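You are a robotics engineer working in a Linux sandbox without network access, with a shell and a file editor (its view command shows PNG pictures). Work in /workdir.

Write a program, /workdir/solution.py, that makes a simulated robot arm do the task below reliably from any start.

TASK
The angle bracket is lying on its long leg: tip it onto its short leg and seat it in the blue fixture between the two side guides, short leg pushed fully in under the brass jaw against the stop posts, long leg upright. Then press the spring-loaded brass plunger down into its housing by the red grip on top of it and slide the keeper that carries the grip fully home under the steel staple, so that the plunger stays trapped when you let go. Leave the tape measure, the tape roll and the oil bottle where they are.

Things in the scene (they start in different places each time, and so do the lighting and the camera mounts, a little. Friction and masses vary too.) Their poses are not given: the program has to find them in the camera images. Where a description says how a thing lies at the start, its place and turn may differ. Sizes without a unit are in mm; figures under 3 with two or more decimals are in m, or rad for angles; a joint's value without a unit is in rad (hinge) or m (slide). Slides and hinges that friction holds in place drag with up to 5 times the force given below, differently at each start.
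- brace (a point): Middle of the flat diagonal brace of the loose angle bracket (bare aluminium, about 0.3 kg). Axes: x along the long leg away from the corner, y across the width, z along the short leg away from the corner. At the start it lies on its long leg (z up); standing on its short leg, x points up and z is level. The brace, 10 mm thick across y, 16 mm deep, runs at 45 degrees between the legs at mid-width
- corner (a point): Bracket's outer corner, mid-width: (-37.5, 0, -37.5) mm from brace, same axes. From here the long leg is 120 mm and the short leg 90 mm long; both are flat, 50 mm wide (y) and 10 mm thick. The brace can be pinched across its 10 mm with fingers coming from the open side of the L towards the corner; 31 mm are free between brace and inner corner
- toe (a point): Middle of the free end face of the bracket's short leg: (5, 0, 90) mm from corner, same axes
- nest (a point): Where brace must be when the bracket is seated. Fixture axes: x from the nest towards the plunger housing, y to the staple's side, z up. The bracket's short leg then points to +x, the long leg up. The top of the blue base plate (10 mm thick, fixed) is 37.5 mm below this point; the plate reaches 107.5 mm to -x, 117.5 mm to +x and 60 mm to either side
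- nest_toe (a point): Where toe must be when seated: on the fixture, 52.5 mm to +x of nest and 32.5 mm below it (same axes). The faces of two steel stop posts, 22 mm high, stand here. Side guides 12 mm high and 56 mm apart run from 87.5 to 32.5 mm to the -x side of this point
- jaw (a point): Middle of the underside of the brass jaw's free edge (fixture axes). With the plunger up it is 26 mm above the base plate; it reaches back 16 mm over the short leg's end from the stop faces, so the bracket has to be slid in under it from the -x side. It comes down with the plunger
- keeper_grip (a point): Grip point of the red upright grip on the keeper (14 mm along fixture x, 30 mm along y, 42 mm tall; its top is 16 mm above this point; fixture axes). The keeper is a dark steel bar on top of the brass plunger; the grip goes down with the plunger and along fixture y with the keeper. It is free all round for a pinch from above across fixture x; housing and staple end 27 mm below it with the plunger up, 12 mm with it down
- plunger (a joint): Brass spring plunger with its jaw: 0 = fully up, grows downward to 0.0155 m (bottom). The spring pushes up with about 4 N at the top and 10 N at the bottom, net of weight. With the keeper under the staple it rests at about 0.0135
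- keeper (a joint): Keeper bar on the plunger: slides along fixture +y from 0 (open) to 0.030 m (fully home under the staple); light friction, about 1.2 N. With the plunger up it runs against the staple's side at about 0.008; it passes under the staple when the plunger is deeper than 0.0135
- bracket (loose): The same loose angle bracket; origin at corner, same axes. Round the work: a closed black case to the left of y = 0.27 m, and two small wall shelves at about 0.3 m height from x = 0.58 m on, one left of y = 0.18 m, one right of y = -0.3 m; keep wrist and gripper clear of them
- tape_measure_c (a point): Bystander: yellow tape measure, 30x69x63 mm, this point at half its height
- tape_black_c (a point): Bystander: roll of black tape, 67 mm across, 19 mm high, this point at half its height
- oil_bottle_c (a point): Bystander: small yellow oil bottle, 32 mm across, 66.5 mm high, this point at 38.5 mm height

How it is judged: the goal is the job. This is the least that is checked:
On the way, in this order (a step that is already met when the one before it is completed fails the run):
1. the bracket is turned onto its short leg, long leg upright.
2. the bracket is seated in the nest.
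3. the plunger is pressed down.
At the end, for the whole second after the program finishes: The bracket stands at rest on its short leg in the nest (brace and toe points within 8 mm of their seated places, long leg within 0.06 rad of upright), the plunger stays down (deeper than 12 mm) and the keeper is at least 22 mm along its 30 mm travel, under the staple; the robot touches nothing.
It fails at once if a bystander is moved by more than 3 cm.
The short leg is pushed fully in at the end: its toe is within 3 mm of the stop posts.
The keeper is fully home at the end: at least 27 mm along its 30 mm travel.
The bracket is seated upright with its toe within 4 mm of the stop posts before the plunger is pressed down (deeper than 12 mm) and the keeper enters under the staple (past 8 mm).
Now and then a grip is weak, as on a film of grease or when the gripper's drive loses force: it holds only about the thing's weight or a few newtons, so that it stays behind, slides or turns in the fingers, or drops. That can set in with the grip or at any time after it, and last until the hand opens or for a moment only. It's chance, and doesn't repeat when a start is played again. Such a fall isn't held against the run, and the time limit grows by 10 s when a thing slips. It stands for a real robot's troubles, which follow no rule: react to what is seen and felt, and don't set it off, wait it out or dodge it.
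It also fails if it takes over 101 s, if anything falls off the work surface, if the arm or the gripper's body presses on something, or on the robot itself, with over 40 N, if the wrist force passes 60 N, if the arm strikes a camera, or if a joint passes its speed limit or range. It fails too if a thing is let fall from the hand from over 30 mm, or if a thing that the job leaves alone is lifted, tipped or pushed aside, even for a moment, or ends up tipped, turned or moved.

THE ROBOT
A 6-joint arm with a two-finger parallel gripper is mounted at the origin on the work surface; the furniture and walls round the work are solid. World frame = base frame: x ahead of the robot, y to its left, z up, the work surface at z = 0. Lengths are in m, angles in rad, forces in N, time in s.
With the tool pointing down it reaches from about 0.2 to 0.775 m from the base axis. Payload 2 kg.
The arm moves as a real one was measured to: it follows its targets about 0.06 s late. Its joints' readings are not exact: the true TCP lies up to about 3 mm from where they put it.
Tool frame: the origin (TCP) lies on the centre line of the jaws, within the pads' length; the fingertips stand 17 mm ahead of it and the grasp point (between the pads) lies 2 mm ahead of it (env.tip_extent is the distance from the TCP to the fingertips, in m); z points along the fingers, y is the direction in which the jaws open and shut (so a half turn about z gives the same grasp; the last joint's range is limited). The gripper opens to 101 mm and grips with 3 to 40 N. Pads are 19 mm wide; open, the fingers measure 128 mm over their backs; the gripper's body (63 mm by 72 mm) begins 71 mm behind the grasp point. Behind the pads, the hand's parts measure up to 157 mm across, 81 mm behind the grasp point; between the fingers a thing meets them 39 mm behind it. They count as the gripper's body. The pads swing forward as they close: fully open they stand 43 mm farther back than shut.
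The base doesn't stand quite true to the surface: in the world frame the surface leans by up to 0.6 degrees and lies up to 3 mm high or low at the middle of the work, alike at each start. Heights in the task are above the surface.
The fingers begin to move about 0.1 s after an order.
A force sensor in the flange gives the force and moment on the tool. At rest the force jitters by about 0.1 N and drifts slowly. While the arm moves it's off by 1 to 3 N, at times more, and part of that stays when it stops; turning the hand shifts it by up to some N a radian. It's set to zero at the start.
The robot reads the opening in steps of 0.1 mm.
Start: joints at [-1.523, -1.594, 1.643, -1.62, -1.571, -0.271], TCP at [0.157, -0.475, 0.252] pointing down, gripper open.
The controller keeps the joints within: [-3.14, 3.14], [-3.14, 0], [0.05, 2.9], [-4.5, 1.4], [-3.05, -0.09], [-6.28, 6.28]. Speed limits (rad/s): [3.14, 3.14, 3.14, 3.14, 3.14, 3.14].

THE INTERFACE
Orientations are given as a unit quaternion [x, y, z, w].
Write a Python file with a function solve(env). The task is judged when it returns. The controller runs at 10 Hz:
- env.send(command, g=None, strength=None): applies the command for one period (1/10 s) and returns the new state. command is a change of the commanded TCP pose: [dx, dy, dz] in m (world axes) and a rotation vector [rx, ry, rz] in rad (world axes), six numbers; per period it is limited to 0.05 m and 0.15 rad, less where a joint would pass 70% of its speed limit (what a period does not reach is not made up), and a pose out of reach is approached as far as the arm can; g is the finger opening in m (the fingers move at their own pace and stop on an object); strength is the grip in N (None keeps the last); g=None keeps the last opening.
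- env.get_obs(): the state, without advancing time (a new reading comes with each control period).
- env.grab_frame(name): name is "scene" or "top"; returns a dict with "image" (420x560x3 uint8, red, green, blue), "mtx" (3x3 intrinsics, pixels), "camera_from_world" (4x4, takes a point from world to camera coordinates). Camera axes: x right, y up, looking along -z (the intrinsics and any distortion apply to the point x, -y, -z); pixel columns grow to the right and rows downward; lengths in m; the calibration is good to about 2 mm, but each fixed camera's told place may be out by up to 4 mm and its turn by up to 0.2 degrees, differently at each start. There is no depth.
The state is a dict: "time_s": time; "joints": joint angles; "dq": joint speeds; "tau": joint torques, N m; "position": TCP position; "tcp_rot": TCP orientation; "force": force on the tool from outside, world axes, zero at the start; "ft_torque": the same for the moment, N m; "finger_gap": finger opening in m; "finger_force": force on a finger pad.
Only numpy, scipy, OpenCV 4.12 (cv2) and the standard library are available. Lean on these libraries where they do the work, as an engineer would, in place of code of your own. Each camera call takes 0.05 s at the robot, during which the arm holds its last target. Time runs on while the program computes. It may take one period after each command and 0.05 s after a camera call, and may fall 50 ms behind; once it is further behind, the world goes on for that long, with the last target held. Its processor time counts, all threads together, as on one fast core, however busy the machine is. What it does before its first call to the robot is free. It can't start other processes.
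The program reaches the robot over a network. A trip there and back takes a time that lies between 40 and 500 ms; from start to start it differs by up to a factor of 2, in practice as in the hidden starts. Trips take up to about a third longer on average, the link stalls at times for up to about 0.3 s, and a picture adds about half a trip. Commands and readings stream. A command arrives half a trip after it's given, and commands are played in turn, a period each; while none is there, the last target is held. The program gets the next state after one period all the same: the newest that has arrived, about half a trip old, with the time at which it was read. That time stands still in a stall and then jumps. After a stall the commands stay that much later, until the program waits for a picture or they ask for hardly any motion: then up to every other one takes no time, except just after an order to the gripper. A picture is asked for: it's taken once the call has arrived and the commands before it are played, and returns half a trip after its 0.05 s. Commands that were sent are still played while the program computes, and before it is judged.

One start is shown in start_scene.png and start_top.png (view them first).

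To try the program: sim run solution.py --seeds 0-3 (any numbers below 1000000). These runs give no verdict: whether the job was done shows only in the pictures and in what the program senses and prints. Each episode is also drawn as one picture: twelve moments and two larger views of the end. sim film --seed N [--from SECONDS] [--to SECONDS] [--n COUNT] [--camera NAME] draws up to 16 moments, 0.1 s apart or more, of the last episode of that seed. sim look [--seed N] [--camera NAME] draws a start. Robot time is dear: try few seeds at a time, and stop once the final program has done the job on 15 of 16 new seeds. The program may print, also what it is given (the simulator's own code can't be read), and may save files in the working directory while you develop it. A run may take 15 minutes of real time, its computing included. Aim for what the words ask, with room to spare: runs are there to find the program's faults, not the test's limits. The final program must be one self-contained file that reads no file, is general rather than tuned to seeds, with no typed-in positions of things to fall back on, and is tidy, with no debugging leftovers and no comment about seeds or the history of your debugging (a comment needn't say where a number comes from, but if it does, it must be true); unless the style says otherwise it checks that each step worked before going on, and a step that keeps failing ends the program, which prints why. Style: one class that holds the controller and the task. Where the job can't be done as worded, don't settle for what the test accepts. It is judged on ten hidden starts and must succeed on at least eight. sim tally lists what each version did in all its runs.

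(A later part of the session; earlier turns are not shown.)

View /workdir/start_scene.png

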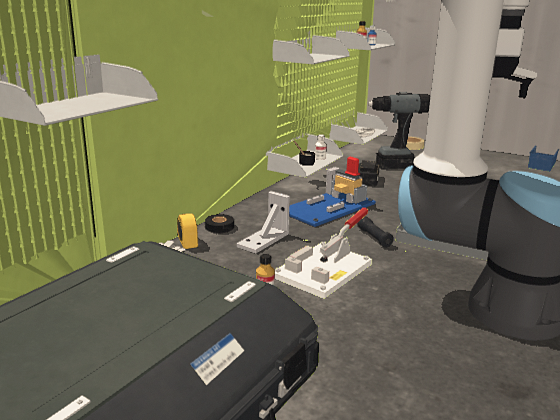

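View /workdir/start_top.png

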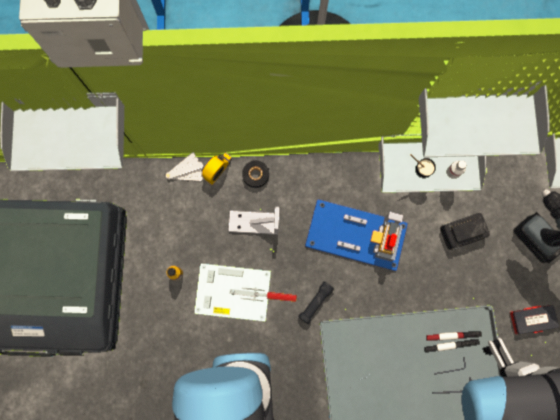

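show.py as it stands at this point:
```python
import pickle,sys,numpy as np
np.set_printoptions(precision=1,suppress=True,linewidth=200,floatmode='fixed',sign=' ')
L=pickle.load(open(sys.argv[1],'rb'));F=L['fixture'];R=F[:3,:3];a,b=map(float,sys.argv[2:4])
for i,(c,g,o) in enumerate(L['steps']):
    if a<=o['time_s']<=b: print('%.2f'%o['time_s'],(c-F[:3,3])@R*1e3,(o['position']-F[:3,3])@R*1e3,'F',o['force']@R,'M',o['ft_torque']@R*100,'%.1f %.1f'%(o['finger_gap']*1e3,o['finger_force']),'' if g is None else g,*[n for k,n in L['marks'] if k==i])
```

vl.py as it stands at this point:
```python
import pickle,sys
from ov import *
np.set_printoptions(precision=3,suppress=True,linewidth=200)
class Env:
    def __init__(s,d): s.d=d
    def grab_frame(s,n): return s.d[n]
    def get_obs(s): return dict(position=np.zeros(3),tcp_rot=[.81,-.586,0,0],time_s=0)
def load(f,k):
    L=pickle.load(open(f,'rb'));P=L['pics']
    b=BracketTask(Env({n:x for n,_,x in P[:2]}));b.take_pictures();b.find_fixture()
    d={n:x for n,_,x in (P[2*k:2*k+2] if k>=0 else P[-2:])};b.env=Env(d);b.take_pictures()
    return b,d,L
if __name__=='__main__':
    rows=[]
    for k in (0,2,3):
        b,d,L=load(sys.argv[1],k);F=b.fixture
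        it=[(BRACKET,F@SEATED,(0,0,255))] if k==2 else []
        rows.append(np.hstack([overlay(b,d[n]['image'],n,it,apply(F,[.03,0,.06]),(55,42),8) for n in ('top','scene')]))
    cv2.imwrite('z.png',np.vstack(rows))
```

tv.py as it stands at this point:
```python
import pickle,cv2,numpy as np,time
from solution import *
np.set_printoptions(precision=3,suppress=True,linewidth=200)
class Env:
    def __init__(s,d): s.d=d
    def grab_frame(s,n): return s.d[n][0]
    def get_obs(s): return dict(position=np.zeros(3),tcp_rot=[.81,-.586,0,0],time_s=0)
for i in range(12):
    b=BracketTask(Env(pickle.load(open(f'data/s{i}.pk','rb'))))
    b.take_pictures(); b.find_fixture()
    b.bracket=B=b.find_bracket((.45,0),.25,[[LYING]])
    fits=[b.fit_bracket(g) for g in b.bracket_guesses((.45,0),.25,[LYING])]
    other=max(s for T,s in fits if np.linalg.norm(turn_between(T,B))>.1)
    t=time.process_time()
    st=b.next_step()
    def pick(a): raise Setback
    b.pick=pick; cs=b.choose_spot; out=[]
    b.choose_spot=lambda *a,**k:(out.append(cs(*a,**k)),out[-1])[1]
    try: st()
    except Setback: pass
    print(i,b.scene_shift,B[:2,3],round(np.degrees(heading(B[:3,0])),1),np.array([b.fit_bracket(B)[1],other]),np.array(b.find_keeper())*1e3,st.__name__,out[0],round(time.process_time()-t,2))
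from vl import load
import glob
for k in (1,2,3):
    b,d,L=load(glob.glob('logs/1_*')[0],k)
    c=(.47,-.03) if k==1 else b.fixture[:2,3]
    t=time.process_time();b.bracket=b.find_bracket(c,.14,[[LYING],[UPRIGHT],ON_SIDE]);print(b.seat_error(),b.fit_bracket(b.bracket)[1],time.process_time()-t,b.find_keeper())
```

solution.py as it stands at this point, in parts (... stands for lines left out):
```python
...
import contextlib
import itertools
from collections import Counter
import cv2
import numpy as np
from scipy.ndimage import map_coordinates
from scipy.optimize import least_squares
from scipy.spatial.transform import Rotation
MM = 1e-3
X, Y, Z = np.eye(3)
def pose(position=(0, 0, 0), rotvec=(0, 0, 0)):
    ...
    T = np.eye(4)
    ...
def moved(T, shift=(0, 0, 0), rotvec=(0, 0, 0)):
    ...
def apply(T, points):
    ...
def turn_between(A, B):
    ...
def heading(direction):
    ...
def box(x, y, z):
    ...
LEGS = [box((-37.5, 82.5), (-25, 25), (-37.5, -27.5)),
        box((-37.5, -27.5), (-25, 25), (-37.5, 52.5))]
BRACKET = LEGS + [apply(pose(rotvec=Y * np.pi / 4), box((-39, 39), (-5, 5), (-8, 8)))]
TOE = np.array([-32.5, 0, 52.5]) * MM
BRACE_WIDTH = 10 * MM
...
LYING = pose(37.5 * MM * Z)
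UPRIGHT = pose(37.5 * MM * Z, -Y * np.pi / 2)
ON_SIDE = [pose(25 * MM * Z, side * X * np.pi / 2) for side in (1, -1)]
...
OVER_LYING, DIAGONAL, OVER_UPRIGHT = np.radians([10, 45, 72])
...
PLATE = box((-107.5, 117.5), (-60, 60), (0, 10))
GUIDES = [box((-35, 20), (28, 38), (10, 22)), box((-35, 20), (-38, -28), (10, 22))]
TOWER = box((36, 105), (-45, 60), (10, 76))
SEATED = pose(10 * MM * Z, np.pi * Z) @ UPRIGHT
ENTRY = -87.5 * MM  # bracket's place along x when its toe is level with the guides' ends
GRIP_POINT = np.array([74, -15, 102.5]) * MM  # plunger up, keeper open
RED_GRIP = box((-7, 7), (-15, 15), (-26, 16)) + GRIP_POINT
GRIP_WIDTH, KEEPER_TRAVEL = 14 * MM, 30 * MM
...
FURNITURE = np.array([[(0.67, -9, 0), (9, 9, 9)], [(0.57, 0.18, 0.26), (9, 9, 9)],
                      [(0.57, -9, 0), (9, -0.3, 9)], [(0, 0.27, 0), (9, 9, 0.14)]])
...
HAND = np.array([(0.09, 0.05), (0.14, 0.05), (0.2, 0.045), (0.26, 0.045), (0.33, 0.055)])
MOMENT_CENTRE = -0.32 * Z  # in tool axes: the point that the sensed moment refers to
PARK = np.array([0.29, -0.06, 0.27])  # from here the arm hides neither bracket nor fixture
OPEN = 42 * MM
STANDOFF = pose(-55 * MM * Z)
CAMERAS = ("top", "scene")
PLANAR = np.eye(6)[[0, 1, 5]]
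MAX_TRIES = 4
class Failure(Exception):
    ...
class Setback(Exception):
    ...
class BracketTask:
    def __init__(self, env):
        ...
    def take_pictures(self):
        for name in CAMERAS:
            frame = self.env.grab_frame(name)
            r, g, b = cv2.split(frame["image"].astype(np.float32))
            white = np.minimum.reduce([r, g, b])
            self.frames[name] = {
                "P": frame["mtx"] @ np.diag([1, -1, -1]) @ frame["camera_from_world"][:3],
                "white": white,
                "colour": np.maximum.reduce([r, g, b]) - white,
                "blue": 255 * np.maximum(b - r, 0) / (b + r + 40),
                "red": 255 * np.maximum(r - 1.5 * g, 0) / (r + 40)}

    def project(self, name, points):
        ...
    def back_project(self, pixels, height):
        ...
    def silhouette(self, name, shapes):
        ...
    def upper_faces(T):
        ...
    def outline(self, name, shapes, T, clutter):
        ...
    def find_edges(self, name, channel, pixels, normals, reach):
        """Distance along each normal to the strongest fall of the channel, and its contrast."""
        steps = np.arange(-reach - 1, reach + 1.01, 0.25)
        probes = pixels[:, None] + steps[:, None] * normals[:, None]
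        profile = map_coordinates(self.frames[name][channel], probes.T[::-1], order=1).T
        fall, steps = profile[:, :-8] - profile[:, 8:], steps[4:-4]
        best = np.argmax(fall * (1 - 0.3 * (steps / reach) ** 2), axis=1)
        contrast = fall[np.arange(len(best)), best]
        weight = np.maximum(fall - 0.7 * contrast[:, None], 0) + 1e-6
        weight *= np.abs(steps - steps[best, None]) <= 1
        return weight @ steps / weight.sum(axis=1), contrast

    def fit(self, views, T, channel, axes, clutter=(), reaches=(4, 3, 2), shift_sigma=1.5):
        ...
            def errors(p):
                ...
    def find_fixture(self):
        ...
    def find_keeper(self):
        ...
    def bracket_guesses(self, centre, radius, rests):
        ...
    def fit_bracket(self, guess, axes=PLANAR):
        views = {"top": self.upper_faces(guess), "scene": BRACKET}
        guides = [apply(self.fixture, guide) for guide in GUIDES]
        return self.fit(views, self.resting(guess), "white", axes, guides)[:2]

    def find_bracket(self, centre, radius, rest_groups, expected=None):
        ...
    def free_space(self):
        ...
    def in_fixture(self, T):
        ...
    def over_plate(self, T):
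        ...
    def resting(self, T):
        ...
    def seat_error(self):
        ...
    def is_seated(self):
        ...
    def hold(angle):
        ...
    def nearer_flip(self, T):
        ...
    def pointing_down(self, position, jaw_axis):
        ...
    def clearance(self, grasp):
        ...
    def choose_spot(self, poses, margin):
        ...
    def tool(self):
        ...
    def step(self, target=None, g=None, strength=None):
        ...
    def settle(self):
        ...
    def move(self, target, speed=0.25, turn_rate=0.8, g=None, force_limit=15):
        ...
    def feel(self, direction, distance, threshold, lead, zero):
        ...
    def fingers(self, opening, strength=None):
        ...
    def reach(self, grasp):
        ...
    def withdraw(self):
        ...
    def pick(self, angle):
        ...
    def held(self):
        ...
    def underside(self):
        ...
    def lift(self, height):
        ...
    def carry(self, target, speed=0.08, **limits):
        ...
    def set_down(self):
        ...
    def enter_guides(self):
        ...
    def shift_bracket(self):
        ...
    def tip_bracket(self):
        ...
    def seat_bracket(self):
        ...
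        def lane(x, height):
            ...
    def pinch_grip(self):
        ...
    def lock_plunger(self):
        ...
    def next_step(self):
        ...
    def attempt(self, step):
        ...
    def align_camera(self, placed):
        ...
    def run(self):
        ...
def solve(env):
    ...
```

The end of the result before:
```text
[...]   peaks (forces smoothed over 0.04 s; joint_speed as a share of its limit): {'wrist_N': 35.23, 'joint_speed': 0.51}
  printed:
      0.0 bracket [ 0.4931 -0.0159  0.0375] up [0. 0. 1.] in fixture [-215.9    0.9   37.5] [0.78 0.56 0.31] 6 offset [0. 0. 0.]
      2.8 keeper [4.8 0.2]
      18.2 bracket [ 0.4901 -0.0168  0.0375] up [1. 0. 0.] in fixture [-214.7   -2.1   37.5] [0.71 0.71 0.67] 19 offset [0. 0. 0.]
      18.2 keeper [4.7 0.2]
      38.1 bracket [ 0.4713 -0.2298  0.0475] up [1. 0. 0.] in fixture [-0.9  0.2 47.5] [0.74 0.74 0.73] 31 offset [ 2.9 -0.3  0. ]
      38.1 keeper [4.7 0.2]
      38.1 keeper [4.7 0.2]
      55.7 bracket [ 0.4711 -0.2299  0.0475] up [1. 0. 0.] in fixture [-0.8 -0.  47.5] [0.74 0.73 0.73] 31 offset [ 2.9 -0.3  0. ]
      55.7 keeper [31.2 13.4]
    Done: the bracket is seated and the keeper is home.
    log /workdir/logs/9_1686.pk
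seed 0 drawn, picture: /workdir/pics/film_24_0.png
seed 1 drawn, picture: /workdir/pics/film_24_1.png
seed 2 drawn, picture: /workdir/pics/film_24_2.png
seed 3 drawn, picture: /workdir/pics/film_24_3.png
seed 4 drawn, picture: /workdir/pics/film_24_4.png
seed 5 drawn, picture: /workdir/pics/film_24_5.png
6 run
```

```bash
cd /workdir; cat > pk.py <<'E'
import pickle,sys,numpy as np
for f in sys.argv[1:]:
    L=pickle.load(open(f,'rb'));F=np.array([np.linalg.norm(o['force']) for _,_,o in L['steps']]);T=[o['time_s'] for _,_,o in L['steps']]
    out=[]
    for i in range(len(F)):
        if F[i]>12 and F[i]==F[max(0,i-8):i+8].max() and (not out or T[i]-out[-1][0]>.5): out.append((round(T[i],1),round(F[i]),[n for k,n in L['marks'] if k<=i-4 and n not in('move','settle','feel','fingers')][-1]))
    print(f,out)
E
python3 pk.py logs/[5-9]_* logs/10_*; python3 show.py logs/10_* 14.5 19.5
cat > vs.py <<'E'
from vl import *
import glob
rows=[]
for a in sys.argv[1:]:
    f,k=a.split(':');b,d,L=load(glob.glob(f'logs/{f}_*')[0],int(k));F=b.fixture
    B=[T for n,T in L['found'] if n==2*int(k)+2][0]
    print([(round(s,2),(b.in_fixture(T)[:3,3]*1e3).round(1)) for n,(T,s) in L['fits'] if n==2*int(k)+2][:1])
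    rows.append(np.hstack([overlay(b,d[n]['image'],n,[(BRACKET if n=='scene' else b.upper_faces(B),B,(0,0,255))],B[:3,3]+[0,0,.02],(48,42),5) for n in ('top','scene')]))
if len(rows)%2: rows.append(rows[0]*0)
cv2.imwrite('z.png',np.vstack([np.hstack(rows[i:i+2]) for i in range(0,len(rows),2)]))
E
python3 vs.py 6:3 8:3 9:2 9:1 8:2 10:2
```

View /workdir/z.png

```text
logs/5_1644.pk [(14.8, 21, 'set_down'), (34.2, 14, 'set_down'), (42.2, 16, 'pinch_grip'), (45.8, 22, 'pinch_grip'), (49.4, 36, 'pinch_grip')]
logs/6_1648.pk [(11.9, 20, 'set_down'), (27.7, 19, 'set_down'), (45.5, 12, 'set_down')]
logs/7_1647.pk [(11.3, 18, 'set_down'), (26.4, 16, 'set_down'), (42.9, 14, 'set_down'), (56.2, 23, 'pinch_grip'), (58.0, 13, 'pinch_grip'), (59.8, 36, 'pinch_grip')]
logs/8_1649.pk [(10.1, 12, 'set_down'), (26.2, 20, 'set_down'), (42.4, 13, 'set_down'), (44.4, 12, 'set_down'), (56.7, 22, 'pinch_grip'), (60.1, 36, 'pinch_grip')]
logs/9_1686.pk [(15.7, 19, 'set_down'), (32.9, 23, 'set_down'), (35.5, 12, 'set_down'), (49.1, 23, 'pinch_grip'), (53.1, 32, 'pinch_grip')]
logs/10_1678.pk [(25.3, 18, 'reach'), (29.4, 17, 'set_down'), (44.4, 19, 'set_down'), (60.0, 14, 'set_down'), (62.2, 14, 'set_down'), (74.0, 23, 'pinch_grip'), (78.1, 32, 'pinch_grip')]
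14.50 [-221.9  -84.2   40.3] [-221.9  -84.3   40.3] F [-2.3 -0.8  0.4] M [-34.0 127.6  -2.6] 42.0 0.0 0 fingers
14.59 [-221.9  -84.2   40.3] [-221.9  -84.3   40.3] F [-2.3 -0.8  0.2] M [-33.7 127.9  -2.2] 42.0 0.0 
14.70 [-221.9  -84.2   40.3] [-221.9  -84.2   40.3] F [-2.3 -0.6  0.2] M [-34.0 127.7  -1.0] 41.6 0.0 
14.77 [-221.9  -84.2   40.3] [-221.9  -84.2   40.3] F [-2.2 -0.5  0.1] M [-33.1 127.3  -2.0] 33.8 0.0 
14.88 [-221.9  -84.2   40.3] [-221.9  -84.3   40.3] F [-4.4  0.2  0.7] M [  16.2  144.4   54.2] 19.0 1.9 
14.95 [-221.9  -84.2   40.3] [-222.0  -84.1   40.5] F [-2.4  0.5  1.3] M [ -3.3 113.1  22.6] 10.6 0.5 
15.09 [-221.9  -84.2   40.3] [-221.9  -84.1   40.6] F [-1.7 -0.5  2.7] M [-18.3  76.7  -1.8] 9.5 13.4 
15.15 [-221.9  -84.2   40.3] [-221.9  -84.1   40.6] F [-1.9 -0.7  2.8] M [-16.8  76.6  -1.4] 9.5 13.4 
15.29 [-221.9  -84.2   42.2] [-221.9  -84.1   40.5] F [-1.9  0.0  1.1] M [-12.4 100.4  15.7] 9.6 10.2  lift move
15.38 [-221.9  -84.2   47.3] [-221.9  -84.1   40.5] F [-2.0  0.3  1.4] M [-11.8 100.5  14.8] 9.6 10.1 
15.50 [-221.9  -84.2   54.3] [-222.0  -84.3   41.4] F [-2.1 -0.3 -1.0] M [-28.2 146.9   7.2] 9.6 9.7 
15.60 [-221.9  -84.2   61.3] [-221.9  -84.4   45.2] F [-2.1 -1.0 -0.7] M [-41.9 143.1  -7.5] 9.6 8.8 
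15.66 [-221.9  -84.2   66.5] [-221.9  -84.4   48.6] F [-1.4 -0.7 -1.6] M [-40.9 144.9  -5.1] 9.6 8.7 
15.79 [-221.9  -84.2   68.3] [-221.9  -84.3   58.0] F [-1.5 -1.4 -0.7] M [-48.4 140.0 -15.2] 9.4 8.7 
15.86 [-221.9  -84.2   68.3] [-222.0  -84.3   62.3] F [-1.3 -0.9 -0.6] M [-50.3 137.1 -14.7] 9.4 8.7  carry move
15.98 [-221.9  -84.2   68.3] [-222.0  -84.2   67.3] F [-1.7 -0.9 -1.4] M [-41.8 141.3  -6.5] 9.0 8.7  carry move
16.07 [-221.9  -84.2   68.2] [-222.0  -84.2   68.3] F [-1.7 -0.6 -1.1] M [-37.8 142.4  -1.4] 8.6 8.7 
16.19 [-221.8  -84.2   68.1] [-222.0  -84.2   68.3] F [-2.1 -0.7 -0.0] M [-28.6 127.5   2.9] 8.6 9.0 
16.28 [-221.7  -84.2   67.9] [-221.9  -84.2   68.3] F [-1.8 -0.5  0.4] M [-23.8 107.0   5.4] 8.6 9.4 
16.38 [-221.5  -84.2   67.7] [-221.9  -84.2   68.2] F [-2.0 -0.2  0.6] M [-11.5 107.3  14.5] 8.6 10.1 
16.48 [-221.3  -84.2   67.4] [-221.8  -84.2   68.0] F [-2.0 -0.2  1.3] M [-11.9 102.3  14.9] 8.6 11.0 
16.60 [-221.1  -84.1   67.1] [-221.6  -84.2   67.7] F [-1.3  0.2  0.7] M [-22.5  93.1   4.2] 8.8 10.1 
16.68 [-220.8  -84.1   66.7] [-221.4  -84.2   67.5] F [-1.5 -0.2  1.3] M [-31.7  85.7  -2.8] 8.9 10.1 
16.78 [-220.6  -84.1   66.3] [-221.2  -84.2   67.1] F [-1.4 -0.7  1.3] M [-31.6  77.1  -2.8] 9.0 10.1 
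16.87 [-220.3  -84.0   65.9] [-221.0  -84.2   66.9] F [-2.3 -0.8  1.6] M [-26.3  75.0   0.5] 9.0 10.0 
17.00 [-220.0  -84.0   65.5] [-220.6  -84.2   66.4] F [-1.8 -0.9  1.7] M [-30.5  61.0  -2.6] 9.0 10.1 
17.10 [-219.6  -84.0   65.0] [-220.3  -84.1   66.0] F [-1.3 -0.7  1.4] M [-26.0  48.9  -0.8] 9.0 10.1 
17.20 [-219.3  -83.9   64.6] [-220.0  -84.1   65.5] F [-1.7 -0.3  2.0] M [-22.5  37.9   0.7] 9.1 10.1 
17.27 [-219.0  -83.9   64.1] [-219.8  -84.1   65.2] F [-1.2 -0.7  1.7] M [-16.0  35.3   3.3] 9.1 10.1 
17.39 [-218.7  -83.8   63.6] [-219.4  -84.0   64.6] F [-1.2 -0.1  1.9] M [-15.2  15.6   1.6] 9.1 10.1 
17.47 [-218.4  -83.8   63.2] [-219.2  -84.0   64.3] F [-1.0  0.2  1.5] M [-7.9  8.3  3.0] 9.1 10.1 
17.59 [-218.1  -83.8   62.7] [-218.8  -84.0   63.7] F [-1.3 -0.5  1.6] M [-14.0 -10.9   3.3] 9.2 10.1 
17.69 [-217.8  -83.7   62.3] [-218.5  -84.0   63.2] F [-1.3 -0.0  1.3] M [-12.2 -24.0   2.7] 9.2 10.1 
17.77 [-217.5  -83.7   61.9] [-218.2  -83.9   62.9] F [-1.0  0.4  1.7] M [ -4.7 -31.0   1.4] 9.2 10.1 
17.90 [-217.2  -83.7   61.6] [-217.9  -83.8   62.4] F [-1.5 -0.7  0.5] M [-10.7 -49.2   3.5] 9.2 10.1 
18.00 [-217.0  -83.6   61.3] [-217.6  -83.8   62.0] F [-0.9 -0.4  0.6] M [ -8.4 -62.1   3.8] 9.2 10.1 
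18.07 [-216.8  -83.6   61.0] [-217.4  -83.8   61.7] F [-1.0 -0.2  1.8] M [ -5.8 -44.7  -0.4] 9.2 10.1 
18.15 [-216.7  -83.6   60.8] [-217.3  -83.7   61.5] F [-1.5 -0.2  1.9] M [ -4.2 -41.8  -1.0] 9.2 7.8 
18.29 [-216.5  -83.6   60.6] [-217.0  -83.7   61.1] F [-0.9 -0.9 -0.9] M [ -4.1 -85.9   3.7] 3.1 0.3 
18.39 [-216.5  -83.6   60.6] [-216.8  -83.6   60.9] F [-0.7 -0.6  0.4] M [ -1.7 -83.8   2.1] 0.0 0.0 0.042 withdraw fingers
18.47 [-216.5  -83.6   60.6] [-216.6  -83.6   60.7] F [-1.9 -0.8  1.1] M [ -1.2 -66.6   1.9] -0.0 0.0 
18.59 [-216.5  -83.6   60.6] [-216.4  -83.6   60.5] F [-1.4 -0.8  1.0] M [ -3.0 -71.0   4.2] -0.0 0.0 
18.70 [-216.5  -83.6   60.6] [-216.5  -83.6   60.5] F [-0.4 -0.9 -0.5] M [  -0.4 -116.0    1.5] 12.4 0.0 
18.80 [-216.5  -83.6   60.6] [-216.5  -83.6   60.6] F [-0.5 -0.5 -0.5] M [  -1.6 -118.3    1.8] 25.1 0.0 
18.89 [-216.5  -83.6   60.6] [-216.5  -83.6   60.6] F [-0.4 -0.8 -0.3] M [  -0.2 -118.7    2.6] 36.7 0.0 
18.98 [-216.5  -83.6   60.6] [-216.5  -83.6   60.6] F [-0.3 -0.6 -0.6] M [  -0.4 -118.9    2.6] 42.0 0.0 
19.09 [-214.1  -83.6   63.3] [-216.5  -83.6   60.6] F [-0.4 -0.8 -0.6] M [  -0.3 -118.7    1.7] 42.0 0.0  move
19.19 [-207.3  -83.6   70.7] [-216.5  -83.6   60.6] F [-0.6 -0.6 -0.6] M [  -1.0 -118.4    2.1] 42.0 0.0 
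19.30 [-198.0  -83.6   80.9] [-215.1  -83.7   62.2] F [-0.6  0.0 -1.1] M [   0.3 -119.5    0.7] 42.0 0.0 
19.39 [-188.8  -83.6   91.1] [-210.6  -83.8   67.2] F [-1.3 -0.8 -0.9] M [   1.8 -119.7    1.5] 42.0 0.0 
19.46 [-182.0  -83.6   98.5] [-205.4  -83.7   72.8] F [-1.8 -1.3 -1.8] M [   0.3 -119.5    0.9] 42.0 0.0 
[(np.float64(0.65), array([ 5.5,  0.5, 47.5]))]
[(np.float64(0.72), array([-0.7,  1.2, 47.5]))]
[(np.float64(0.74), array([-0.9,  0.2, 47.5]))]
[(np.float64(0.71), array([-214.7,   -2.1,   37.5]))]
[(np.float64(0.76), array([-296.4, -115.9,   37.5]))]
[(np.float64(0.98), array([-200.6,  -87.7,   37.5]))]
```

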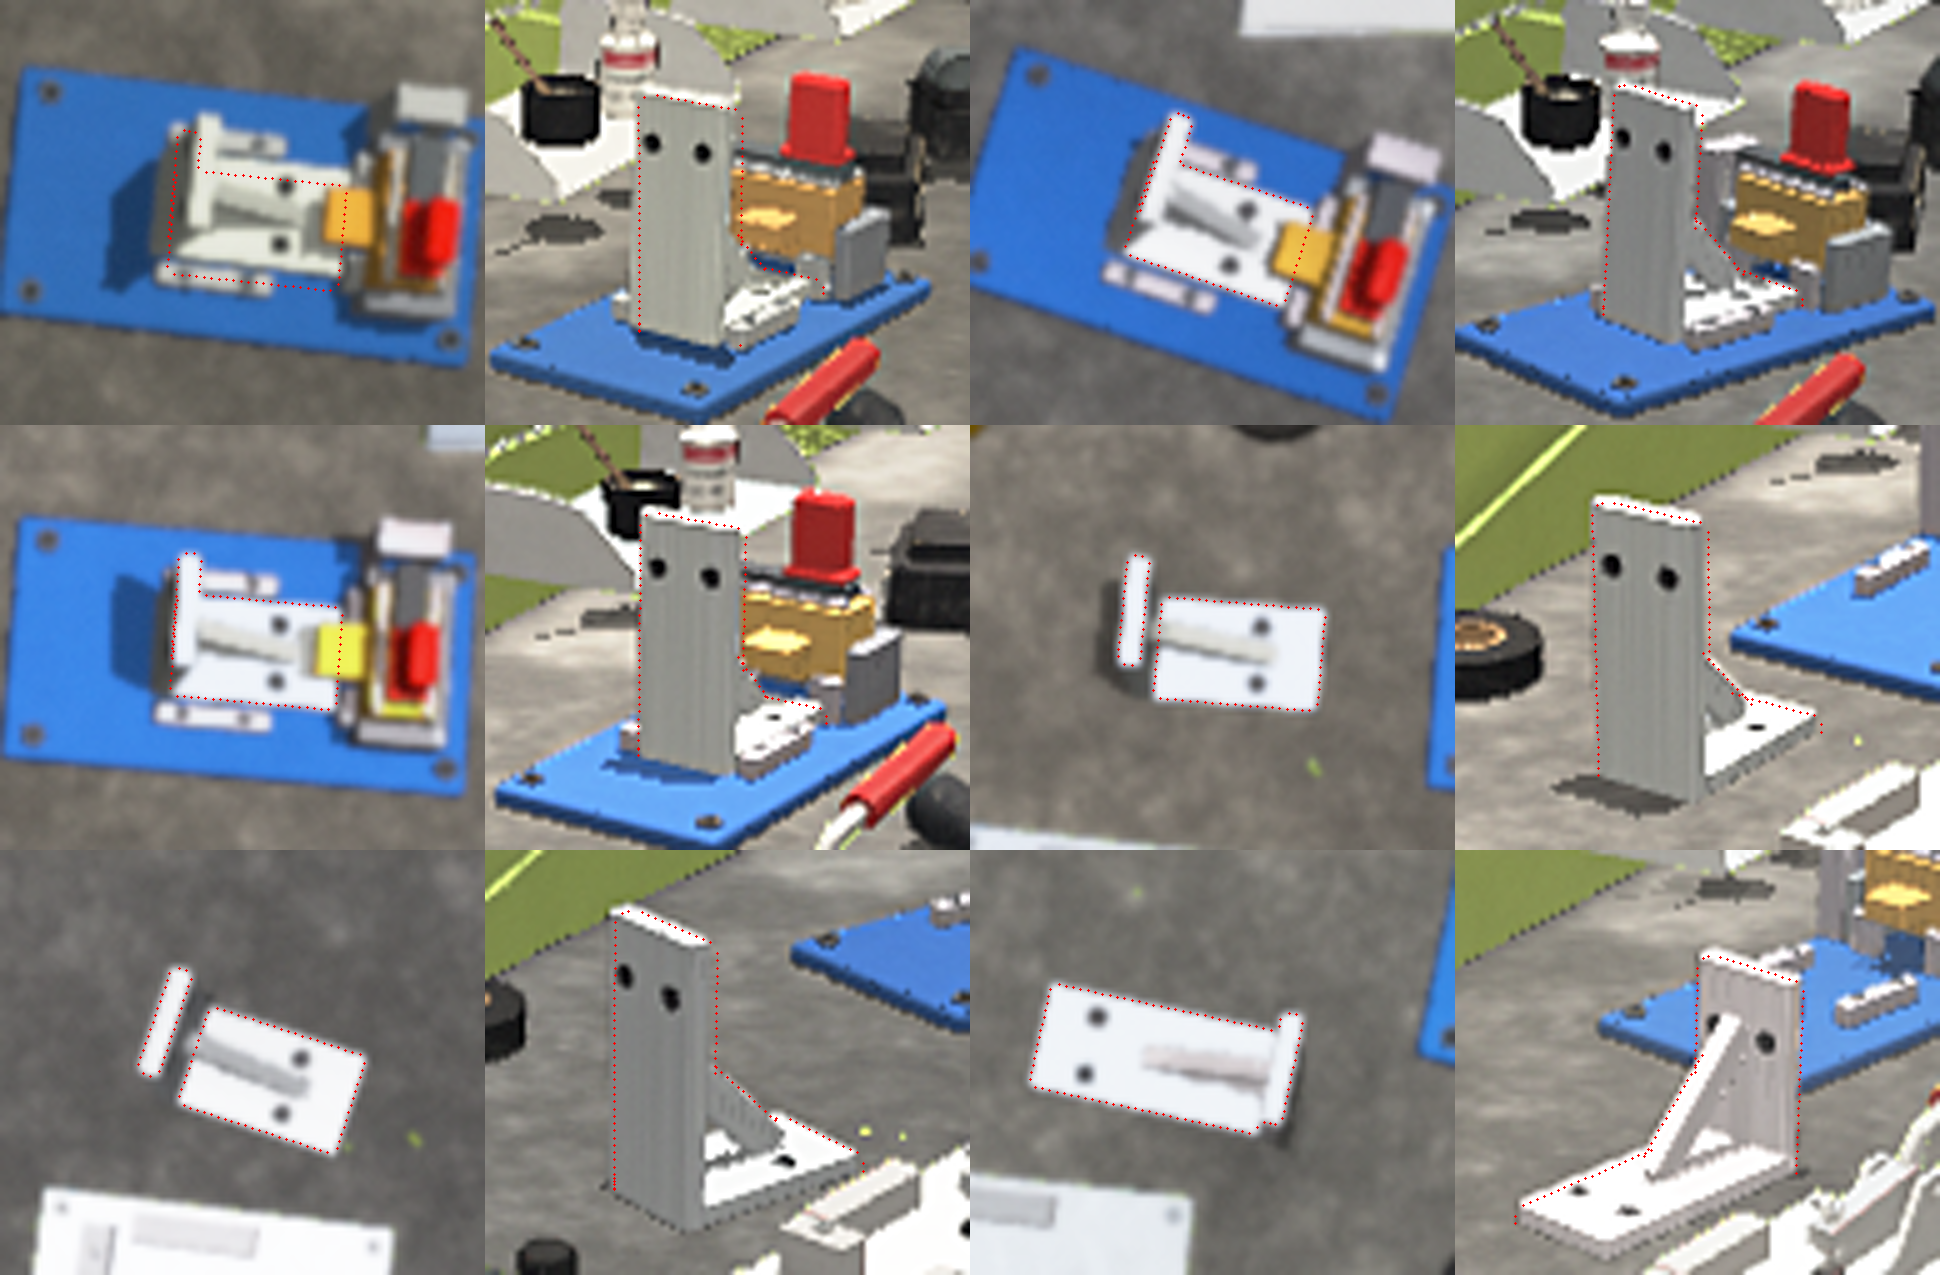

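```bash
cd /workdir; python3 show.py logs/10_* 24 27;echo; python3 show.py logs/6_* 44.5 49.5 | awk 'NR%2==0'; python3 - <<'E'
s=open('solution.py').read()
s=s.replace('''                "white": white,
''','''                "white": white,
                "metal": 255 * (white / 255) ** (2.5 if name == "top" else 1),
''')
s=s.replace('self.resting(guess), "white"','self.resting(guess), "metal"')
s=s.replace('''        best = np.argmax(fall''','''        if name == "scene" and channel == "metal":  # a shaded face can be darker than its backdrop
            fall = np.maximum(fall, -0.7 * fall)
        best = np.argmax(fall''')
open('solution.py','w').write(s)
E
cat > reg.py <<'E'
from vl import *
import glob,time
for f in sys.argv[1:]:
    fn=glob.glob(f'logs/{f}_*')[0];L=pickle.load(open(fn,'rb'))
    for n,B in L['found'][1:]:
        b,d,_=load(fn,n//2-1)
        E=b.fixture@SEATED if np.linalg.norm(b.in_fixture(B)[:2,3])<.02 else B
        T,s=b.fit_bracket(E)
        fits=[];fb=b.fit_bracket
        b.fit_bracket=lambda *a:(fits.append(fb(*a)),fits[-1])[1]
        G=b.find_bracket(B[:2,3]+[.02,-.02],.14,[[LYING],[UPRIGHT],ON_SIDE])
        oth=max([s for T2,s in fits if np.linalg.norm(T2[:3,3]-T[:3,3])>.004 or np.linalg.norm(turn_between(T,T2))>.1]+[0])
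        print(f,n//2-1,(b.in_fixture(T)[:3,3]*1e3).round(1),round(s,2),'global diff',round(np.linalg.norm(G[:3,3]-T[:3,3])*1e3,1),round(np.linalg.norm(turn_between(T,G)),3),'rival',round(oth,2),len(fits),(np.array(b.find_keeper())*1e3).round(1))
E
python3 reg.py 1 4 5 6 7 8 9 10; python3 tv.py | head -12
```

```text
24.01 [-204.6  -87.7   60.2] [-208.1  -87.7   79.8] F [-2.1 -0.7  0.5] M [-3.3 37.7 -1.2] 42.0 0.0 
24.09 [-203.3  -87.7   52.6] [-206.9  -87.7   73.1] F [-1.8 -0.3  1.1] M [-3.9 35.9 -1.4] 42.0 0.0 
24.21 [-202.2  -87.7   46.6] [-205.2  -87.7   63.3] F [-1.6 -0.4  0.3] M [-3.2 36.0 -0.6] 42.0 0.0 
24.30 [-201.5  -87.7   42.8] [-203.9  -87.7   56.0] F [-1.7 -0.5  0.4] M [-3.1 37.1 -1.1] 42.0 0.0 
24.41 [-201.3  -87.7   41.4] [-202.6  -87.8   48.8] F [-1.7 -0.2  0.6] M [-3.3 36.3 -1.1] 42.0 0.0 
24.48 [-201.3  -87.7   41.4] [-202.0  -87.8   45.1] F [-1.7 -0.2 -0.3] M [-2.9 36.5 -1.2] 42.0 0.0  settle
24.59 [-201.3  -87.7   41.4] [-201.4  -87.8   42.1] F [-1.8 -0.6  0.4] M [-4.5 37.5 -0.6] 42.0 0.0 
24.70 [-201.3  -87.7   41.4] [-201.3  -87.8   41.4] F [-2.1 -0.4  0.7] M [-3.0 36.0 -0.8] 42.0 0.0 
24.79 [-201.3  -87.7   41.4] [-201.3  -87.7   41.4] F [-1.9 -0.2  0.8] M [-1.9 38.0 -1.0] 42.0 0.0 0 fingers
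24.92 [-201.3  -87.7   41.4] [-201.3  -87.7   41.4] F [-1.9 -0.6  0.3] M [-2.1 36.9 -1.3] 42.0 0.0 
25.02 [-201.3  -87.7   41.4] [-201.3  -87.7   41.4] F [-1.6 -0.3  0.4] M [-1.9 36.8 -2.2] 40.8 0.0 
25.07 [-201.3  -87.7   41.4] [-201.3  -87.7   41.4] F [-1.7 -0.2  0.4] M [-1.6 37.1 -1.0] 33.8 0.0 
25.20 [-201.3  -87.7   41.4] [-201.3  -87.5   41.5] F [-1.3  0.8  1.8] M [ 43.6  22.5   6.8] 18.0 0.6 
25.27 [-201.3  -87.7   41.4] [-201.3  -87.5   41.6] F [-4.0 -8.4 15.7] M [-175.4    5.7  -50.1] 9.8 12.6 
25.41 [-201.3  -87.7   41.4] [-201.2  -87.4   41.7] F [-1.6 -0.5  3.7] M [ 10.2  20.6   3.6] 9.6 13.2 
25.49 [-201.3  -87.7   44.4] [-201.2  -87.4   41.7] F [-1.6 -0.4  3.7] M [ 10.4  20.3   3.3] 9.6 13.2  lift move
25.62 [-201.3  -87.7   50.4] [-201.2  -87.4   41.7] F [-1.7 -0.4  3.2] M [ 18.2  20.7   4.7] 9.6 13.1 
25.68 [-201.3  -87.7   53.4] [-201.4  -88.0   42.4] F [-1.9 -0.6 -3.7] M [-6.6 62.7 -3.3] 9.6 12.4 
25.80 [-201.7  -86.3   53.4] [-201.4  -88.1   47.3] F [-1.6 -0.8 -3.8] M [-3.0 56.9 -0.2] 9.6 12.4  carry move
25.92 [-202.5  -83.0   53.4] [-201.4  -87.9   52.4] F [-1.7 -0.9 -3.3] M [-12.3  54.8  -2.4] 9.6 12.4 
25.98 [-203.4  -79.6   53.4] [-201.6  -87.2   53.3] F [-1.7 -0.8 -3.1] M [-3.9 54.7 -0.1] 9.6 12.4 
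26.11 [-203.7  -78.2   53.4] [-202.3  -84.4   53.2] F [-1.2 -0.7 -2.6] M [-6.8 55.4 -2.0] 9.6 12.4 
26.22 [-203.7  -78.2   53.4] [-203.2  -80.8   53.2] F [-1.2 -1.2 -3.5] M [-8.1 54.3  2.3] 9.6 12.4  set_down settle
26.31 [-203.7  -78.2   53.4] [-203.6  -79.0   53.1] F [-0.9 -0.8 -3.9] M [-14.0  53.2  -0.6] 9.6 12.4 
26.42 [-203.7  -78.2   53.4] [-203.8  -78.5   53.1] F [-0.8 -1.0 -3.5] M [-15.9  52.8  -0.1] 9.6 12.4 
26.47 [-203.7  -78.2   53.0] [-203.8  -78.5   53.2] F [-1.0 -1.1 -3.6] M [-15.3  53.6  -0.3] 9.6 12.4  feel
26.61 [-203.7  -78.2   52.5] [-203.8  -78.5   53.2] F [-1.0 -0.9 -3.5] M [-16.3  53.4  -0.8] 9.6 12.4 
26.72 [-203.7  -78.2   52.1] [-203.8  -78.4   52.9] F [-0.9 -1.1 -3.2] M [-15.8  53.0  -1.0] 9.6 12.4 
26.79 [-203.7  -78.2   51.6] [-203.8  -78.5   52.5] F [-1.2 -1.1 -3.3] M [-16.6  53.8  -1.1] 9.6 12.4 
26.91 [-203.7  -78.2   51.2] [-203.8  -78.5   52.0] F [-1.4 -1.1 -3.3] M [-15.2  54.6  -0.3] 9.6 12.4 

44.67 [-4.8  5.2 51.4] [-4.8  5.1 52.4] F [ 1.2 -0.9 -3.8] M [ -0.4 -80.9  -0.5] 9.6 12.2 
44.88 [-4.8  5.2 50.7] [-4.8  5.1 51.9] F [ 1.5 -1.1 -3.7] M [ -0.1 -82.0  -1.0] 9.6 12.2 
45.05 [-4.8  5.2 50.1] [-4.8  5.1 51.2] F [ 1.5 -0.9 -3.6] M [ -0.4 -80.8  -0.9] 9.6 12.2 
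45.28 [-4.8  5.2 50.7] [-4.8  5.2 50.7] F [ 0.7 -2.7  3.6] M [-34.5  -8.4  13.1] 9.6 13.1 
45.48 [-4.1  5.2 51.5] [-4.7  5.4 50.5] F [-0.1 -4.2 11.7] M [-85.3  92.7  29.7] 9.6 14.2  feel
45.66 [-2.9  5.2 51.5] [-4.7  5.3 50.8] F [ 1.4 -1.1 -3.7] M [ -1.3 -83.3  -0.7] 9.6 12.2 
45.82 [-2.5  5.2 51.5] [-4.5  5.1 51.4] F [ 1.6 -0.9 -3.3] M [  0.2 -80.7  -0.3] 9.6 12.2 
46.08 [-1.7  5.2 51.5] [-2.9  5.1 51.4] F [ 1.0 -1.8 -3.7] M [ -0.9 -82.0  -1.7] 9.6 12.2 
46.28 [-0.4  5.2 51.5] [-2.5  5.1 51.4] F [ 1.0 -1.3 -3.7] M [ -0.4 -80.3  -1.5] 9.6 12.2 
46.48 [-0.1  5.2 51.5] [-1.6  5.1 51.4] F [ 0.8 -1.5 -3.4] M [  0.2 -81.7  -0.8] 9.6 12.2 
46.67 [  1.1   5.2  51.5] [-0.5  5.1 51.4] F [ 1.1 -1.4 -3.7] M [  0.3 -84.3  -0.4] 9.6 12.2 
46.88 [  1.9   5.2  51.5] [-0.1  5.1 51.4] F [ 0.8 -1.1 -3.5] M [  0.4 -79.5  -1.4] 9.6 12.2 
47.09 [  2.7   5.2  51.5] [  1.3   5.1  51.4] F [ 0.9 -1.0 -3.6] M [ -0.3 -82.0  -1.9] 9.6 12.2 
47.27 [  3.9   5.2  51.5] [  1.8   5.1  51.4] F [ 0.9 -1.3 -3.6] M [ -0.7 -80.8  -2.0] 9.6 12.2 
47.48 [  4.3   5.2  51.5] [  2.8   5.1  51.4] F [ 0.1 -1.3 -3.6] M [  3.2 -46.3  -4.9] 9.6 12.1 
47.67 [  5.2   5.2  51.5] [  3.2   5.1  51.3] F [-3.7 -0.9 -2.6] M [  8.6  83.4 -13.7] 9.6 12.2 
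47.87 [  5.5   5.2  51.5] [  3.4   5.2  51.3] F [-6.2 -0.9 -1.4] M [ 11.9 163.8 -16.5] 9.6 12.3 
48.08 [  3.4   5.2  51.5] [  3.7   5.2  51.4] F [-10.9  -1.2   1.3] M [ -9.4 325.3 -10.3] 9.6 12.5 0.042 withdraw fingers
48.28 [  3.4   5.2  51.5] [  3.4   5.2  51.4] F [-6.8 -0.6 -1.0] M [  7.6 188.4 -14.5] 9.6 12.3 
48.46 [  3.4   5.2  51.5] [  3.2   5.1  51.4] F [ 1.2 -0.9 -0.7] M [  1.7 -55.5  -0.1] 13.6 0.0 
48.67 [  3.4   5.2  51.5] [  3.4   5.2  51.6] F [ 1.1 -1.0 -0.8] M [ -0.5 -53.2  -0.3] 40.9 0.0 
48.85 [  7.7   5.2  64.6] [  3.4   5.2  51.5] F [ 1.0 -0.9 -1.0] M [ -0.3 -53.7  -0.4] 42.0 0.0 
49.05 [ 16.2   5.2  90.8] [  3.4   5.1  51.6] F [ 0.6 -0.9 -1.6] M [ -0.4 -53.5  -0.5] 42.0 0.0 
49.29 [  20.4    5.2  103.9] [  8.8   5.1  68.3] F [ 1.1 -0.8 -1.4] M [ -1.3 -53.0  -1.6] 42.0 0.0 
49.48 [  20.4    5.2  153.5] [ 16.6   5.3  91.9] F [ 1.2 -1.0 -0.9] M [  0.7 -54.3  -1.7] 42.0 0.0 
1 1 [-216.3  -93.4   37.5] 0.98 global diff 0.0 0.0 rival 0.66 18 [ 3.9 -0.2]
1 2 [ 0.5 -0.3 47.5] 0.86 global diff 0.0 0.0 rival 0.62 18 [ 3.9 -0.2]
4 1 [-282.  -130.8   37.5] 0.88 global diff 0.0 0.0 rival 0.72 18 [4.8 0.1]
4 2 [-279.7 -130.9   37.5] 0.96 global diff 0.0 0.0 rival 0.67 18 [4.8 0.1]
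4 3 [-0.8  0.8 47.5] 0.82 global diff 0.1 0.001 rival 0.63 18 [4.7 0.1]
4 4 [-0.8  0.7 47.5] 0.78 global diff 0.1 0.001 rival 0.65 18 [29.3 14.1]
5 1 [-304.1 -120.    37.5] 0.96 global diff 0.0 0.0 rival 0.67 18 [ 3.8 -0. ]
5 2 [-0.9 -0.7 47.5] 0.79 global diff 0.0 0.0 rival 0.66 18 [3.8 0. ]
5 3 [-0.9 -0.7 47.5] 0.81 global diff 0.0 0.0 rival 0.63 18 [30.9 13.4]
6 1 [-253.6  -31.6   37.5] 0.95 global diff 0.0 0.0 rival 0.49 18 [2.1 0.2]
6 2 [-257.   -36.8   37.5] 0.95 global diff 0.0 0.0 rival 0.64 18 [2.2 0.3]
6 3 [ 5.5  0.6 47.5] 0.69 global diff 0.0 0.0 rival 0.57 22 [2.1 0.3]
7 1 [-240.2 -122.2   37.5] 0.88 global diff 0.0 0.0 rival 0.71 18 [ 3.  -0.2]
7 2 [-241.5 -121.6   37.5] 0.97 global diff 0.0 0.0 rival 0.67 18 [ 3.  -0.2]
7 3 [-0.2  0.2 47.5] 0.75 global diff 0.1 0.001 rival 0.66 18 [ 3.  -0.2]
7 4 [-0.2  0.2 47.5] 0.75 global diff 0.0 0.001 rival 0.68 18 [30.5 13.2]
8 1 [-301.1 -115.2   37.5] 0.87 global diff 0.0 0.0 rival 0.69 18 [4.4 0.3]
8 2 [-296.4 -115.9   37.5] 0.77 global diff 0.0 0.001 rival 0.52 18 [4.4 0.3]
8 3 [-0.2  0.8 47.5] 0.76 global diff 0.0 0.0 rival 0.56 18 [4.4 0.3]
8 4 [-0.2  0.8 47.5] 0.75 global diff 0.0 0.0 rival 0.74 30 [31.  13.7]
9 1 [-214.7   -2.1   37.5] 0.82 global diff 0.0 0.0 rival 0.6 18 [4.7 0.2]
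9 2 [-0.2 -0.2 47.5] 0.82 global diff 0.0 0.001 rival 0.55 18 [4.7 0.2]
9 3 [-0.2 -0.4 47.5] 0.79 global diff 0.0 0.0 rival 0.57 18 [31.2 13.4]
10 1 [-219.2  -83.6   37.5] 0.93 global diff 0.0 0.0 rival 0.77 18 [2.3 0.4]
10 2 [-200.6  -87.7   37.5] 0.97 global diff 0.0 0.0 rival 0.84 18 [2.2 0.4]
10 3 [-202.7  -83.7   37.5] 0.89 global diff 0.0 0.0 rival 0.77 18 [2.3 0.4]
10 4 [-202.   -90.5   37.5] 0.97 global diff 0.0 0.0 rival 0.63 18 [2.3 0.4]
10 5 [ 0.5 -0.5 47.5] 0.74 global diff 0.1 0.002 rival 0.58 18 [2.2 0.4]
10 6 [ 0.4 -0.6 47.5] 0.75 global diff 0.0 0.0 rival 0.45 18 [31.3 13.6]
0 [3.842 2.128] [0.5   0.036] 107.2 [0.872 0.526] [3.782 0.002] tip_bracket [0.5   0.036 0.   ] 0.08
1 [-1.428  2.076] [ 0.469 -0.038] 80.8 [0.98  0.422] [2.17  0.252] shift_bracket [ 0.469 -0.038  0.   ] 0.07
2 [1.533 3.823] [ 0.537 -0.03 ] 81.1 [0.916 0.482] [ 3.028 -0.24 ] shift_bracket [ 0.477 -0.03   0.   ] 0.08
3 [-0.513  0.105] [0.458 0.015] 77.9 [0.917 0.436] [4.397 0.291] shift_bracket [0.468 0.015 0.   ] 0.07
4 [-2.228 -0.242] [ 0.456 -0.048] 78.8 [0.978 0.414] [2.306 0.372] shift_bracket [ 0.456 -0.048  0.   ] 0.06
5 [-1.912  0.103] [ 0.493 -0.016] 107.0 [0.78  0.554] [4.737 0.149] tip_bracket [ 0.493 -0.016  0.   ] 0.09
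6 [-0.603  0.088] [0.538 0.004] 80.8 [0.958 0.499] [4.672 0.04 ] shift_bracket [0.478 0.004 0.   ] 0.08
7 [2.635 2.208] [ 0.491 -0.048] 104.8 [0.739 0.561] [ 2.798 -0.08 ] tip_bracket [ 0.491 -0.048  0.   ] 0.07
8 [-0.911 -0.492] [0.473 0.022] 95.8 [0.865 0.494] [1.943 0.026] tip_bracket [0.473 0.022 0.   ] 0.08
9 [3.462 1.993] [0.551 0.036] 106.5 [0.83  0.476] [ 2.207 -0.003] tip_bracket [0.551 0.036 0.   ] 0.08
10 [1.387 0.788] [ 0.468 -0.032] 90.4 [0.985 0.43 ] [ 3.978 -0.145] tip_bracket [ 0.468 -0.032  0.   ] 0.09
11 [-1.3    0.369] [0.483 0.009] 90.6 [0.894 0.438] [2.824 0.236] tip_bracket [0.483 0.009 0.   ] 0.09
```

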